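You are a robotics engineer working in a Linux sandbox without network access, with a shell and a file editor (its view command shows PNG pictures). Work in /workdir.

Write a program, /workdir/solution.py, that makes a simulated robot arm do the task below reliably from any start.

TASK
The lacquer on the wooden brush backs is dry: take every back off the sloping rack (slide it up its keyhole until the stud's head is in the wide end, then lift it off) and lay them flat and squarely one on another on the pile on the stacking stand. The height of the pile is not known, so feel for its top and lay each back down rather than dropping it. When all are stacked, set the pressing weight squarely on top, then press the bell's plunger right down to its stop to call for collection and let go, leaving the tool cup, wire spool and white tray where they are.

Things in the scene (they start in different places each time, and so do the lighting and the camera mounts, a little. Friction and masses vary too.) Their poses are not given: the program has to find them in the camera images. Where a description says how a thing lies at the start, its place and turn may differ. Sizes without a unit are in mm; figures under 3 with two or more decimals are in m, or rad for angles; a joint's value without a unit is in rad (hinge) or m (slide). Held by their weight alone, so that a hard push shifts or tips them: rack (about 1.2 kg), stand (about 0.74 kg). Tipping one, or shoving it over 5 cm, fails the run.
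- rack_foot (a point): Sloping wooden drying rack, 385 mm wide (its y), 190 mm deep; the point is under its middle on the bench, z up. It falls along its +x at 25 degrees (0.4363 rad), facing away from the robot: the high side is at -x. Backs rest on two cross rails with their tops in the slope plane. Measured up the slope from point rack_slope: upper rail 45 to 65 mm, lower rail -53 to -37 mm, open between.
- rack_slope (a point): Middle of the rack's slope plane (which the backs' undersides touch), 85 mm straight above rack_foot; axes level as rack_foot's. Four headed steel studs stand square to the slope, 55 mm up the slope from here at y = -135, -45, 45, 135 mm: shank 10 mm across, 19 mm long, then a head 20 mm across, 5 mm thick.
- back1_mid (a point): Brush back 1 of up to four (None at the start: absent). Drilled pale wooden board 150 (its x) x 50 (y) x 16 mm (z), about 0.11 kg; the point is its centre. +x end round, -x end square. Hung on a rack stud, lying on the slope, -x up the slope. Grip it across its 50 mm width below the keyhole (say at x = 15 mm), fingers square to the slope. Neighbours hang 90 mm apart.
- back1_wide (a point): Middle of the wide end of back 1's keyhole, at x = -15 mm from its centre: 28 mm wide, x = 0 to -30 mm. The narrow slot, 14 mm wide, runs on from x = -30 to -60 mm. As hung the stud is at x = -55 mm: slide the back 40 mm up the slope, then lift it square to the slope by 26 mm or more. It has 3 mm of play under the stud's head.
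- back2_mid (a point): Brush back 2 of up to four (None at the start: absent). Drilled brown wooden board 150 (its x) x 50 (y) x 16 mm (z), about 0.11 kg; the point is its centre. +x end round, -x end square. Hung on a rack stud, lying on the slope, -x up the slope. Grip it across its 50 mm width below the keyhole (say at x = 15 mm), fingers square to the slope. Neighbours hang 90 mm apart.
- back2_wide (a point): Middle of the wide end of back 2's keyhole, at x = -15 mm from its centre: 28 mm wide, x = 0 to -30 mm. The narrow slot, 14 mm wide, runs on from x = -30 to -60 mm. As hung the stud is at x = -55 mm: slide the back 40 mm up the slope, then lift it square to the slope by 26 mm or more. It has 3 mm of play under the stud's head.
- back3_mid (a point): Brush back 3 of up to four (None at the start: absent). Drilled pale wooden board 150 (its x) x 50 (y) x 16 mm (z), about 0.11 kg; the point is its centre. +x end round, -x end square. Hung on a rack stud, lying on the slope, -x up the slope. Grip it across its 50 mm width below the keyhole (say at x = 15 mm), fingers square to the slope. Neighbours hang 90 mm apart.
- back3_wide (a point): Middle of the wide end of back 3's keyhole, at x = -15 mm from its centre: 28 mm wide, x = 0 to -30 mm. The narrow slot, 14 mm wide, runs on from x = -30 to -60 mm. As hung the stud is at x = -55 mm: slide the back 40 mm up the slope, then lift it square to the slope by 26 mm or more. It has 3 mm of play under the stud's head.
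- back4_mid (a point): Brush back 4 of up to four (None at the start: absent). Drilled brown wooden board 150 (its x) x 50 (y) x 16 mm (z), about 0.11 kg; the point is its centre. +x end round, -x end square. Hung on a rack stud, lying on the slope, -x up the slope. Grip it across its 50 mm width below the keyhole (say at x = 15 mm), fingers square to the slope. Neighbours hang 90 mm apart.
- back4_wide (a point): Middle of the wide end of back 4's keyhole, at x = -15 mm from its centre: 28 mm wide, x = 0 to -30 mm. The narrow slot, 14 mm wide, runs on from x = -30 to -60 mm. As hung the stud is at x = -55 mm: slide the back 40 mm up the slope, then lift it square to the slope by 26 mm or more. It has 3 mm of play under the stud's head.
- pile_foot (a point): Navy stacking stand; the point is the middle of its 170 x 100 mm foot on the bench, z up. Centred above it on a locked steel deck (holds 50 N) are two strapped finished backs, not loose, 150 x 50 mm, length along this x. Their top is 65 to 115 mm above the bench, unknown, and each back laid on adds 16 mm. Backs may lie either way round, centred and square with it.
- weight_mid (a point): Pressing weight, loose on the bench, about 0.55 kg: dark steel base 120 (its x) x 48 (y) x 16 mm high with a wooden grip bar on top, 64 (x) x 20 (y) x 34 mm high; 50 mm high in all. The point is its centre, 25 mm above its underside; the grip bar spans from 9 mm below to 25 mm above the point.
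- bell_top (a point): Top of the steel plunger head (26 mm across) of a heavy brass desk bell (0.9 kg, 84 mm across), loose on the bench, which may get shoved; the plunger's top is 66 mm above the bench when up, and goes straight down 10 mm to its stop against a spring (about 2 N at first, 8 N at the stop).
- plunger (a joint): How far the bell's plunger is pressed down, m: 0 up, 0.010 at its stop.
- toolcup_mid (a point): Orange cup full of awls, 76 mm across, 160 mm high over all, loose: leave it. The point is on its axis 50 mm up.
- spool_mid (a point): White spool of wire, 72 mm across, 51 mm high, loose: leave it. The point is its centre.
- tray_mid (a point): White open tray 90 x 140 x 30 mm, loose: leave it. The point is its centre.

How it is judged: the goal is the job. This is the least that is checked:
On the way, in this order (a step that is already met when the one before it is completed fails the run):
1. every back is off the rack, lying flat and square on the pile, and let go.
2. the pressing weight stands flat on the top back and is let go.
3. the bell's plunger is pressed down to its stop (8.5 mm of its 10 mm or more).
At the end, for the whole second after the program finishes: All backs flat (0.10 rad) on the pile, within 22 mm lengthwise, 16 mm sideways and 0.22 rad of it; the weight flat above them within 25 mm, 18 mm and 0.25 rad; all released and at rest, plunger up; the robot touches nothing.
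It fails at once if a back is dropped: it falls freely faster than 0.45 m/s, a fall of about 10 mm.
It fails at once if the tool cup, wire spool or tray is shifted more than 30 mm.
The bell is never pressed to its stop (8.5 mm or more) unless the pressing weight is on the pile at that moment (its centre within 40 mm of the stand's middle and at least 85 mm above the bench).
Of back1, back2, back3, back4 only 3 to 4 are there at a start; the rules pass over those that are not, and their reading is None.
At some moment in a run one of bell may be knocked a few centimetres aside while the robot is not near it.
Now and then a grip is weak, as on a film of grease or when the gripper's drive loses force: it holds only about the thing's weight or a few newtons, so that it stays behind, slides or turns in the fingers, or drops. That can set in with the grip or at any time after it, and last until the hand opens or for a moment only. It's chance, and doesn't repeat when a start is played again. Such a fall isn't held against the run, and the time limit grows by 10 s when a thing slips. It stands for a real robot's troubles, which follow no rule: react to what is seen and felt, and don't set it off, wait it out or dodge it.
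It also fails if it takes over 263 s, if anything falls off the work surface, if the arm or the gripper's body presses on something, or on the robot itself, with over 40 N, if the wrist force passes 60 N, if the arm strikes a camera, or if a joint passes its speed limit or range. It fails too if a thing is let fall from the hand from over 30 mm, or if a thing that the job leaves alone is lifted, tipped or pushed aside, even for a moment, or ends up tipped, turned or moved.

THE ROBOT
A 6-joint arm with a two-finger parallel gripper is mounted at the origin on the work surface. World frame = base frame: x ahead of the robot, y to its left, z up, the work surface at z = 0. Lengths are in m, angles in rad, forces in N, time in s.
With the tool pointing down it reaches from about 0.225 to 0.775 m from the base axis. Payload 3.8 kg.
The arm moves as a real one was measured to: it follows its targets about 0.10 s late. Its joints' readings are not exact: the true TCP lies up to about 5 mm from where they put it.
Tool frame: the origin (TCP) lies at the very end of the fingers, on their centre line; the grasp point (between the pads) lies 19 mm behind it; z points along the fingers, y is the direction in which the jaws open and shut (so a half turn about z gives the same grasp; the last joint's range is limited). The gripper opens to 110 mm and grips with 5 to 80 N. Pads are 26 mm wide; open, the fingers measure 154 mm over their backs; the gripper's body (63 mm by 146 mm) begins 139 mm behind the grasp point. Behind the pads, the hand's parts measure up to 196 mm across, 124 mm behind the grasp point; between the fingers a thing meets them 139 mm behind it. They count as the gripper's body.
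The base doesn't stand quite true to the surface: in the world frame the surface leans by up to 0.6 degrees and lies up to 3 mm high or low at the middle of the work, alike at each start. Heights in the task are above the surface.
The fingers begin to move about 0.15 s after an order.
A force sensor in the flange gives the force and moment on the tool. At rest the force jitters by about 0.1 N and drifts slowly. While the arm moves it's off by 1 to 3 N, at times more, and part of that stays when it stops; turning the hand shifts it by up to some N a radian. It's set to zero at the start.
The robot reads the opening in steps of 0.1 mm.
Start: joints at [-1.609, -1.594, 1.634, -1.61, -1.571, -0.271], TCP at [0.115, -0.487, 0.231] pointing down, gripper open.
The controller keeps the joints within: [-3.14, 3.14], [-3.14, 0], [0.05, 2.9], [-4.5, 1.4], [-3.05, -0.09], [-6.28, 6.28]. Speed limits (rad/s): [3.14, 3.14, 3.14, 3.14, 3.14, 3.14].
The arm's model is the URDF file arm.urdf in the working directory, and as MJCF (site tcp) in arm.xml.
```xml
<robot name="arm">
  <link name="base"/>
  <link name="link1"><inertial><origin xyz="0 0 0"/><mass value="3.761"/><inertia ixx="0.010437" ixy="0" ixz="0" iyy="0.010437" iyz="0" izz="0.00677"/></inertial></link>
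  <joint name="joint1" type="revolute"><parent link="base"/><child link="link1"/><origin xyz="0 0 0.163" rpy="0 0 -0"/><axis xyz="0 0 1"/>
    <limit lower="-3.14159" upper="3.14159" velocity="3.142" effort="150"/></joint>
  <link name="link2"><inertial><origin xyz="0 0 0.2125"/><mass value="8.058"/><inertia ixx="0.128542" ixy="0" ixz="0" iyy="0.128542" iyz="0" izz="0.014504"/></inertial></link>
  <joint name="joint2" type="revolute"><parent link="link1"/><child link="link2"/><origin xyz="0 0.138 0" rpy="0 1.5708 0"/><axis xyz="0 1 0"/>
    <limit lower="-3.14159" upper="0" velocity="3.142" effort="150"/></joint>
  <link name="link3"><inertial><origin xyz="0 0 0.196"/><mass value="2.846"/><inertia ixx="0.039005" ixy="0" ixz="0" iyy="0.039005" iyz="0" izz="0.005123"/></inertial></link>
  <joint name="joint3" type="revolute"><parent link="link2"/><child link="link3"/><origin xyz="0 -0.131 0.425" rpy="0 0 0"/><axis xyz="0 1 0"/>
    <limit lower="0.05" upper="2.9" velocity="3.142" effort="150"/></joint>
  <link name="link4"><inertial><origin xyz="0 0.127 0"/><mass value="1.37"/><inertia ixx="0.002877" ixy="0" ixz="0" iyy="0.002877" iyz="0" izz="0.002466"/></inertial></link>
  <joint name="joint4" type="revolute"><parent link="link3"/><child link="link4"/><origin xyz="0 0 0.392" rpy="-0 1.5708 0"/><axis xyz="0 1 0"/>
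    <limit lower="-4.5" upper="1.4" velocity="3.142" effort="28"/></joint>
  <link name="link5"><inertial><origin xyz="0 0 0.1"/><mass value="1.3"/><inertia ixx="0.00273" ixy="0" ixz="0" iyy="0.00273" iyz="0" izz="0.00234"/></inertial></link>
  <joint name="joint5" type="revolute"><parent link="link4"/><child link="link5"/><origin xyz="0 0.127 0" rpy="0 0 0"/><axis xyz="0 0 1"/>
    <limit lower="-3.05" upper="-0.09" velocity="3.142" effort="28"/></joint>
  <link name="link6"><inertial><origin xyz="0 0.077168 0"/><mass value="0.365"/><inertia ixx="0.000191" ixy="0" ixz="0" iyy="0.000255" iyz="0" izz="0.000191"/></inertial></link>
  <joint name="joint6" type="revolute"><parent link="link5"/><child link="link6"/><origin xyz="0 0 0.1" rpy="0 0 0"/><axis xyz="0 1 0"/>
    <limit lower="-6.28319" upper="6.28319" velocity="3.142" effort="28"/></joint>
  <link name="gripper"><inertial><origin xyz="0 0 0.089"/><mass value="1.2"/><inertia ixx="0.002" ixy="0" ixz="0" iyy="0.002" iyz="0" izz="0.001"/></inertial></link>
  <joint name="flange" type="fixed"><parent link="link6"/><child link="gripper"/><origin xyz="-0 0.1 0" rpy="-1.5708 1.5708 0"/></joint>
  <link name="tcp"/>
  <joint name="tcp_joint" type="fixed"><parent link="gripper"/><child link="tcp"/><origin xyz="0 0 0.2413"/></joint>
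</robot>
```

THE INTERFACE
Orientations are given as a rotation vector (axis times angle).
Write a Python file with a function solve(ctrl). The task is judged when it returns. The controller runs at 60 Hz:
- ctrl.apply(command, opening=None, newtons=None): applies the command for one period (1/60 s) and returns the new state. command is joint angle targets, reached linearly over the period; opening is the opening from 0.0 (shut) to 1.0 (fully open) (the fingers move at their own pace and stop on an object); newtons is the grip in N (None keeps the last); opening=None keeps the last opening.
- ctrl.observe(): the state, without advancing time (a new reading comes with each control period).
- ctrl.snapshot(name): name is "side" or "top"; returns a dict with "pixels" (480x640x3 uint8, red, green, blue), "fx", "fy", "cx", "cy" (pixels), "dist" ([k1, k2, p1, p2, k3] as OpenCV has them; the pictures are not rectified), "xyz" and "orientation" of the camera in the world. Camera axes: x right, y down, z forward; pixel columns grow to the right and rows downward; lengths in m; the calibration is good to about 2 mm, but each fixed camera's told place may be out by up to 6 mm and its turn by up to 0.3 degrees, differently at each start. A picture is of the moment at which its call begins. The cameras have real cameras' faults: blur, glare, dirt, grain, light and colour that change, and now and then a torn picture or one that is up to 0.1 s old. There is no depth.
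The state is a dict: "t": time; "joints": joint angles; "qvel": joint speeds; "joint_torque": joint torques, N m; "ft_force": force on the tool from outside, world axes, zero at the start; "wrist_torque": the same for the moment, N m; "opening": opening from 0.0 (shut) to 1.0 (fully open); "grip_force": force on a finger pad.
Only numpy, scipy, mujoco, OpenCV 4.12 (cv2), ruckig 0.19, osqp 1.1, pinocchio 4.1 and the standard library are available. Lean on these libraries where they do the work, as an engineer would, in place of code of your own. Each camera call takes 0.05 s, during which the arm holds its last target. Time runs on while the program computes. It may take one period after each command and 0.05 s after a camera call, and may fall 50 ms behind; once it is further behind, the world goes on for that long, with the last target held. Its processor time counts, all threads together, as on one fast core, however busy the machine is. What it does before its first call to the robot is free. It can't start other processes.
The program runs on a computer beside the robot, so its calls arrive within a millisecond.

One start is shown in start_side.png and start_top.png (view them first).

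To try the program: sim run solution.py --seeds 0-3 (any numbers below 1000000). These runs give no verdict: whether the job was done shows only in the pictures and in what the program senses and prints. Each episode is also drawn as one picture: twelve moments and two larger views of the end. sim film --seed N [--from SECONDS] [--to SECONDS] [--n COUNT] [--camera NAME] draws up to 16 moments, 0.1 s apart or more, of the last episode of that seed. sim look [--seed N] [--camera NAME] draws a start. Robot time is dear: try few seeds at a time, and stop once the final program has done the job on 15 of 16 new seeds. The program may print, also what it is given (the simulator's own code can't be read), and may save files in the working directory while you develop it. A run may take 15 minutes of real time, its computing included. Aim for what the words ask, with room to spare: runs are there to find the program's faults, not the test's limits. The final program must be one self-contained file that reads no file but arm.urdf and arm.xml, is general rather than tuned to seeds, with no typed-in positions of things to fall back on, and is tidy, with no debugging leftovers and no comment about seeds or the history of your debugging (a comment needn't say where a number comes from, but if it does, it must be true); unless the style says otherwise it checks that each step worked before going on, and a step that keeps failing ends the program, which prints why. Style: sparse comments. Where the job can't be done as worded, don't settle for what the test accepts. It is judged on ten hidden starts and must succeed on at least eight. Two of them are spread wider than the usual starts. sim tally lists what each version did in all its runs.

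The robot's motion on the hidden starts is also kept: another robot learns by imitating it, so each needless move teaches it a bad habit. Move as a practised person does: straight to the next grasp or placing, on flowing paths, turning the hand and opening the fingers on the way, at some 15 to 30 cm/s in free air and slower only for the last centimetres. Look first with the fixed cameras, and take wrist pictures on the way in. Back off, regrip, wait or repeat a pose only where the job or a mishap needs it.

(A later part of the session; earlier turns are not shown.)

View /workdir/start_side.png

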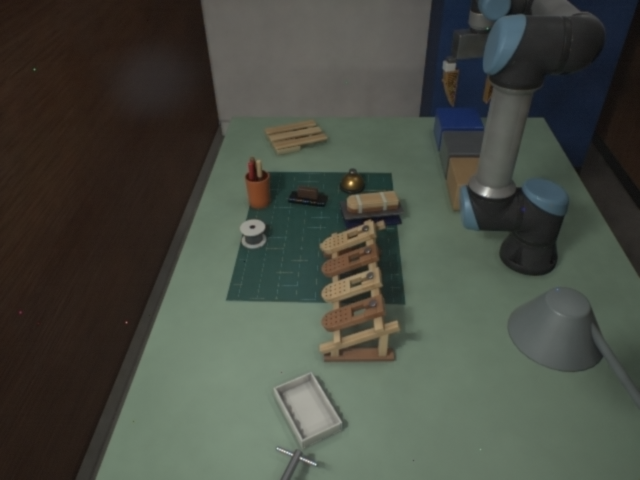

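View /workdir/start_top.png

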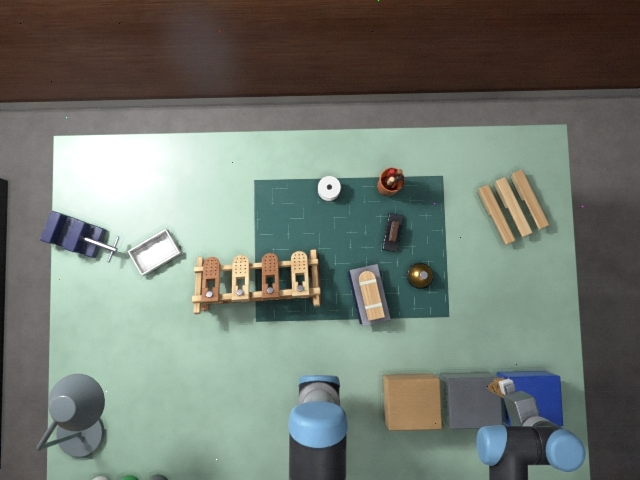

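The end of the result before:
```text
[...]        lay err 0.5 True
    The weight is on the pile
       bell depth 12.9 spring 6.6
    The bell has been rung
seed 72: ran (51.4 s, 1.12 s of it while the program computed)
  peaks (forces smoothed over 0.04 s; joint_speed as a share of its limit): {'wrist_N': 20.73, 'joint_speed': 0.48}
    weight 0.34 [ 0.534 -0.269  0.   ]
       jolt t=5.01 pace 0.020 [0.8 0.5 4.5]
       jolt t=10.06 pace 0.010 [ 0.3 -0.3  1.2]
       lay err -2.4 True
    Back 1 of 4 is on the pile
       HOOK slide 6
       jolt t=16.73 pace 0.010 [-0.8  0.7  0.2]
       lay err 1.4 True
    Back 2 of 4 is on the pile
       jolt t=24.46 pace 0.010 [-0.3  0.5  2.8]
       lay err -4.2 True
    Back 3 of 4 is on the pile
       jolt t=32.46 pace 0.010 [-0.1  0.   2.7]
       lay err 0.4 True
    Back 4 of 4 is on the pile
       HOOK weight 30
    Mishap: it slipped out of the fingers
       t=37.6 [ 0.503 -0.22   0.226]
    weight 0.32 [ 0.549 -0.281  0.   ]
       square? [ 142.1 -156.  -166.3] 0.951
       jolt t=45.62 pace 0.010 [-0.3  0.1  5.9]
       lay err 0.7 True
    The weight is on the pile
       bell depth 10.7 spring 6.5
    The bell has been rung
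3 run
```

```bash
cd /workdir; python3 dev/dump.py runs/r70h.pkl 15.9 18.4 3; sim film --seed 70 --from 16.2 --to 18.4 --n 12 --camera side
```

```text
15.92 [ 4.15 -1.32  0.82] [ 0.04 -0.08 -0.1 ] 47.6 20.0 [609.49 296.09  83.84]
15.97 [ 3.79 -1.41  0.68] [ 0.06 -0.19 -0.08] 47.6 20.0 [609.47 296.1   83.85]
16.02 [ 3.28 -0.97  0.51] [ 0.03 -0.45 -0.07] 47.6 20.0 [609.34 296.11  83.9 ]
16.07 [ 2.51 -0.95  0.19] [ 0.04 -0.49 -0.06] 47.6 20.0 [608.77 296.07  84.12]
16.12 [ 2.15 -0.66  0.43] [ 0.04 -0.48 -0.07] 47.6 20.0 [607.47 295.94  84.7 ]
16.17 [ 1.87 -0.65  0.72] [ 0.01 -0.41 -0.07] 47.6 20.0 [605.36 295.69  85.67]
16.22 [ 3.   -0.18  1.86] [ 0.02 -0.34 -0.08] 47.6 20.0 [602.51 295.29  87.02]
16.27 [ 3.49 -0.81  0.62] [ 0.01 -0.07 -0.07] 50.5 0.0 [599.22 294.8   88.61]
16.32 [ 3.7  -1.45  0.31] [-0.01 -0.07 -0.05] 51.5 0.0 [595.78 294.25  90.4 ]
16.37 [ 3.56 -1.23  0.24] [-0.01 -0.06 -0.06] 51.8 0.0 [592.26 293.69  92.17]
16.42 [ 3.91 -1.18  0.76] [-0.01 -0.07 -0.07] 51.9 0.0 [588.73 293.1   93.93]
16.47 [ 2.68 -0.7   1.63] [-0.07 -0.32 -0.07] 47.6 20.0 [585.23 292.51  95.67]
16.52 [ 3.65 -1.11  2.26] [ 0.01 -0.17 -0.07] 47.6 20.0 [581.85 291.94  97.37]
16.57 [ 4.27 -0.5   2.89] [ 0.   -0.12 -0.07] 47.6 20.0 [578.97 291.47  99.1 ]
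16.62 [ 4.09 -0.99  3.36] [ 0.01 -0.09 -0.08] 47.6 20.0 [576.92 291.14 100.9 ]
16.67 [ 3.34 -1.27  2.8 ] [ 0.02 -0.11 -0.06] 47.6 20.0 [576.   290.99 102.72]
16.72 [ 2.54 -0.39  6.88] [ 0.   -0.47 -0.08] 47.6 20.0 [575.88 290.96 104.53]
16.77 [ 1.16 -0.53 10.62] [-0.   -1.   -0.08] 47.6 20.0 [576.4  291.02 106.46]
16.82 [ 1.01 -1.12  5.84] [ 0.08 -0.99 -0.07] 47.6 20.0 [577.39 291.13 108.11]
16.87 [ 1.42 -1.07  6.19] [ 0.01 -0.76 -0.07] 47.6 20.0 [577.1  291.12 107.38]
16.92 [ 2.28 -1.38  6.27] [ 0.01 -0.46 -0.07] 47.6 20.0 [576.44 291.02 106.43]
16.97 [ 3.03 -0.92  5.35] [-0.01 -0.38 -0.07] 47.6 20.0 [576.26 291.01 106.18]
17.02 [ 3.24 -0.49  5.13] [-0.01 -0.4  -0.07] 47.6 20.0 [576.25 291.01 106.16]
17.07 [ 2.64 -1.08  7.06] [-0.02 -0.51 -0.08] 47.6 20.0 [576.25 291.02 106.3 ]
17.12 [ 2.06 -0.13 10.14] [-0.06 -0.82 -0.07] 47.6 20.0 [576.46 291.02 106.72]
17.17 [ 1.63 -0.68 11.66] [-0.08 -0.91 -0.07] 47.6 20.0 [577.   291.1  107.94]
17.22 [ 2.49 -1.08 11.05] [-0.03 -0.74 -0.07] 47.6 20.0 [578.1 291.3 110.4]
17.27 [ 2.09 -0.7   9.76] [-0.04 -0.66 -0.08] 47.6 20.0 [579.77 291.59 114.06]
17.32 [ 3.94 -0.73  3.99] [ 0.01 -0.31 -0.08] 47.6 20.0 [581.84 291.94 118.56]
17.37 [ 2.96 -1.35  3.18] [ 0.01 -0.26 -0.08] 47.6 20.0 [584.16 292.33 124.03]
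17.42 [ 2.48 -0.98  3.22] [-0.01 -0.32 -0.07] 47.6 20.0 [586.16 292.64 130.35]
17.47 [2.13 0.25 2.3 ] [-0.07 -0.38 -0.06] 47.6 20.0 [587.67 292.63 137.93]
17.52 [1.43 0.33 1.62] [-0.26 -0.38 -0.07] 47.6 20.0 [588.63 291.55 146.49]
17.57 [2.2  1.42 0.27] [-0.37 -0.31 -0.07] 47.6 20.0 [588.99 288.31 154.81]
17.62 [2.22 1.64 0.72] [-0.39 -0.24 -0.09] 47.6 20.0 [588.73 282.   161.4 ]
17.67 [4.02 0.36 0.8 ] [-0.31 -0.26 -0.09] 47.6 20.0 [587.97 272.48 165.58]
17.72 [3.45 0.13 0.83] [-0.16 -0.22 -0.07] 47.6 20.0 [586.81 260.53 167.62]
17.77 [ 2.67 -0.13  1.3 ] [-0.05 -0.22 -0.07] 47.6 20.0 [585.45 247.27 168.47]
17.82 [2.24 0.84 0.84] [-0.02 -0.19 -0.06] 47.6 20.0 [583.97 233.51 168.8 ]
17.87 [ 2.25 -1.24  0.74] [-0.03 -0.19 -0.06] 47.6 20.0 [582.5  219.62 168.94]
17.92 [ 2.83 -1.67  1.7 ] [-0.02 -0.17 -0.06] 47.6 20.0 [581.02 205.69 169.  ]
17.97 [ 2.16 -1.18  2.8 ] [ 0.01 -0.17 -0.06] 47.6 20.0 [579.56 191.74 169.02]
18.02 [ 1.36 -2.26  2.46] [-0.02 -0.17 -0.06] 47.6 20.0 [578.11 177.8  169.02]
18.07 [ 2.83 -1.34  2.06] [-0.   -0.14 -0.07] 47.6 20.0 [576.66 163.87 169.  ]
18.12 [ 4.16 -1.06  2.08] [-0.   -0.15 -0.07] 47.6 20.0 [575.2  149.95 169.  ]
18.17 [ 2.85 -0.86  1.9 ] [-0.   -0.14 -0.06] 47.6 20.0 [573.75 136.03 168.98]
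18.22 [ 2.96 -1.81  2.22] [-0.01 -0.12 -0.06] 47.6 20.0 [572.3  122.1  168.96]
18.27 [ 3.05 -1.7   2.47] [ 0.01 -0.1  -0.05] 47.6 20.0 [570.86 108.18 168.95]
18.32 [ 3.42 -1.73  0.49] [-0.01 -0.11 -0.05] 47.6 20.0 [569.42  94.25 168.93]
18.37 [ 2.34 -1.38  0.2 ] [-0.02 -0.1  -0.05] 47.6 20.0 [567.97  80.33 168.93]
picture: /workdir/pics/part_0_70.png
```

View /workdir/pics/part_0_70.png

```bash
cd /workdir; python3 - <<'E'
import sys,pickle,glob;sys.path.insert(0,'dev')
from lk import *
# pull along the tool axis during the first 9 mm of each normal lift off a stud
mx=[]
for s in list(range(50,66))+['70h','71h','72h']:
    st=pickle.load(open(f'runs/r{s}.pkl','rb'))[0];i=0;o=[]
    while i<len(st)-100:
        if st[i]['grip_force']>14 and .4<st[i]['opening']<.46 and st[i]['T'][2,2]>-.99:
            T0=st[i]['T'];n=-T0[:3,2];seg=st[i:i+75]
            F=np.array([x['ft_force']@n for x in seg]);M=np.array([x['wrist_torque']@T0[:3,1] for x in seg])
            o.append('%.1f/%.2f'%(max(F[k-18:k-8].mean()-F[k-2:k].mean() for k in range(20,68)),max(M[k-18:k-8].mean()-M[k-2:k].mean() for k in range(45,68))))
            i+=200
        i+=1
    print(s,*o)
Ls=pickle.load(open('runs/r70h.pkl','rb'))[2];L=Ls[3];sc=L['scene']
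vs=[View(L['shots'][k::2],sc['shifts'][c]) for k,c in enumerate(('top','side'))];sh=rack_shape(sc['slots'])
a,T=best_fit(sh,candidates(sh,vs[0],0,.095,heading(sc['rack'])+np.arange(-.3,.31,.05),2),vs,PLANAR,L['boxes']);E=relative(sc['rack'],T);print(a,E[:2,3],heading(E))
E
```

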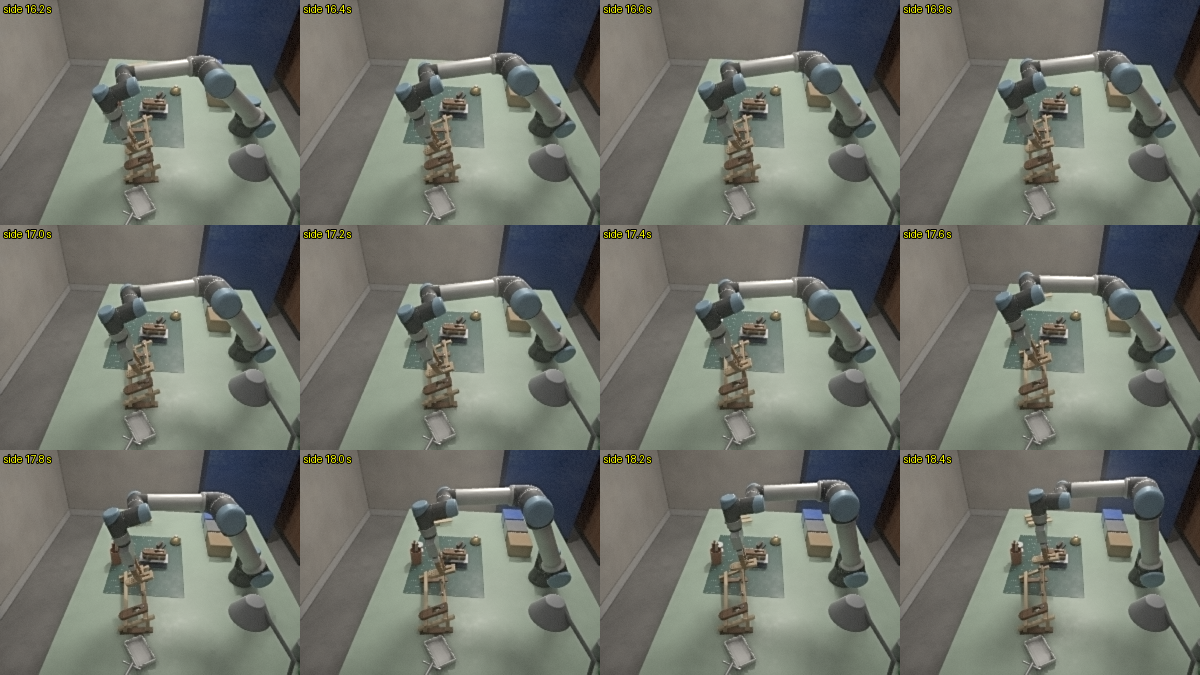

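```text
50 1.8/0.08 1.7/0.08 2.1/0.11 2.3/0.09
51 1.5/0.13 2.7/0.14 0.8/0.12
52 2.2/0.12 1.3/0.09 1.8/0.07
53 1.9/0.10 2.2/0.10 1.8/0.10 2.4/0.09 2.2/0.25
54 1.5/0.08 1.7/0.07 1.8/0.07 1.4/0.07
55 1.8/0.11 1.6/0.05 2.0/0.09 1.1/0.08
56 2.3/0.09 2.2/0.08 1.6/0.07 2.5/0.14
57 2.3/0.10 1.3/0.08 1.4/0.09 2.5/0.10
58 1.3/-0.04 1.9/0.10 1.5/0.10 1.5/0.12 1.8/0.11
59 1.7/0.09 1.8/0.12 1.3/0.10 1.6/0.10
60 2.3/0.10 1.8/0.11 1.6/0.09
61 1.7/0.12 2.8/0.11 1.9/0.12 1.9/0.13
62 1.6/0.09 1.3/0.09 2.3/0.09 1.5/0.09
63 1.2/0.11 1.3/0.11 1.3/0.09
64 1.1/0.06 2.2/0.09 1.8/0.09 1.6/0.08
65 1.4/0.07 1.4/0.11 2.3/0.12
70h 1.6/0.10 8.5/1.10 2.3/-0.07
71h 1.8/-0.04 1.4/0.07 9.0/0.89 1.2/0.08 1.5/0.08
72h 1.6/0.11 6.5/0.78 1.7/0.08 1.0/0.08
0.44491660832399577 [0.02235044 0.00024549] -0.024141545419977112
```

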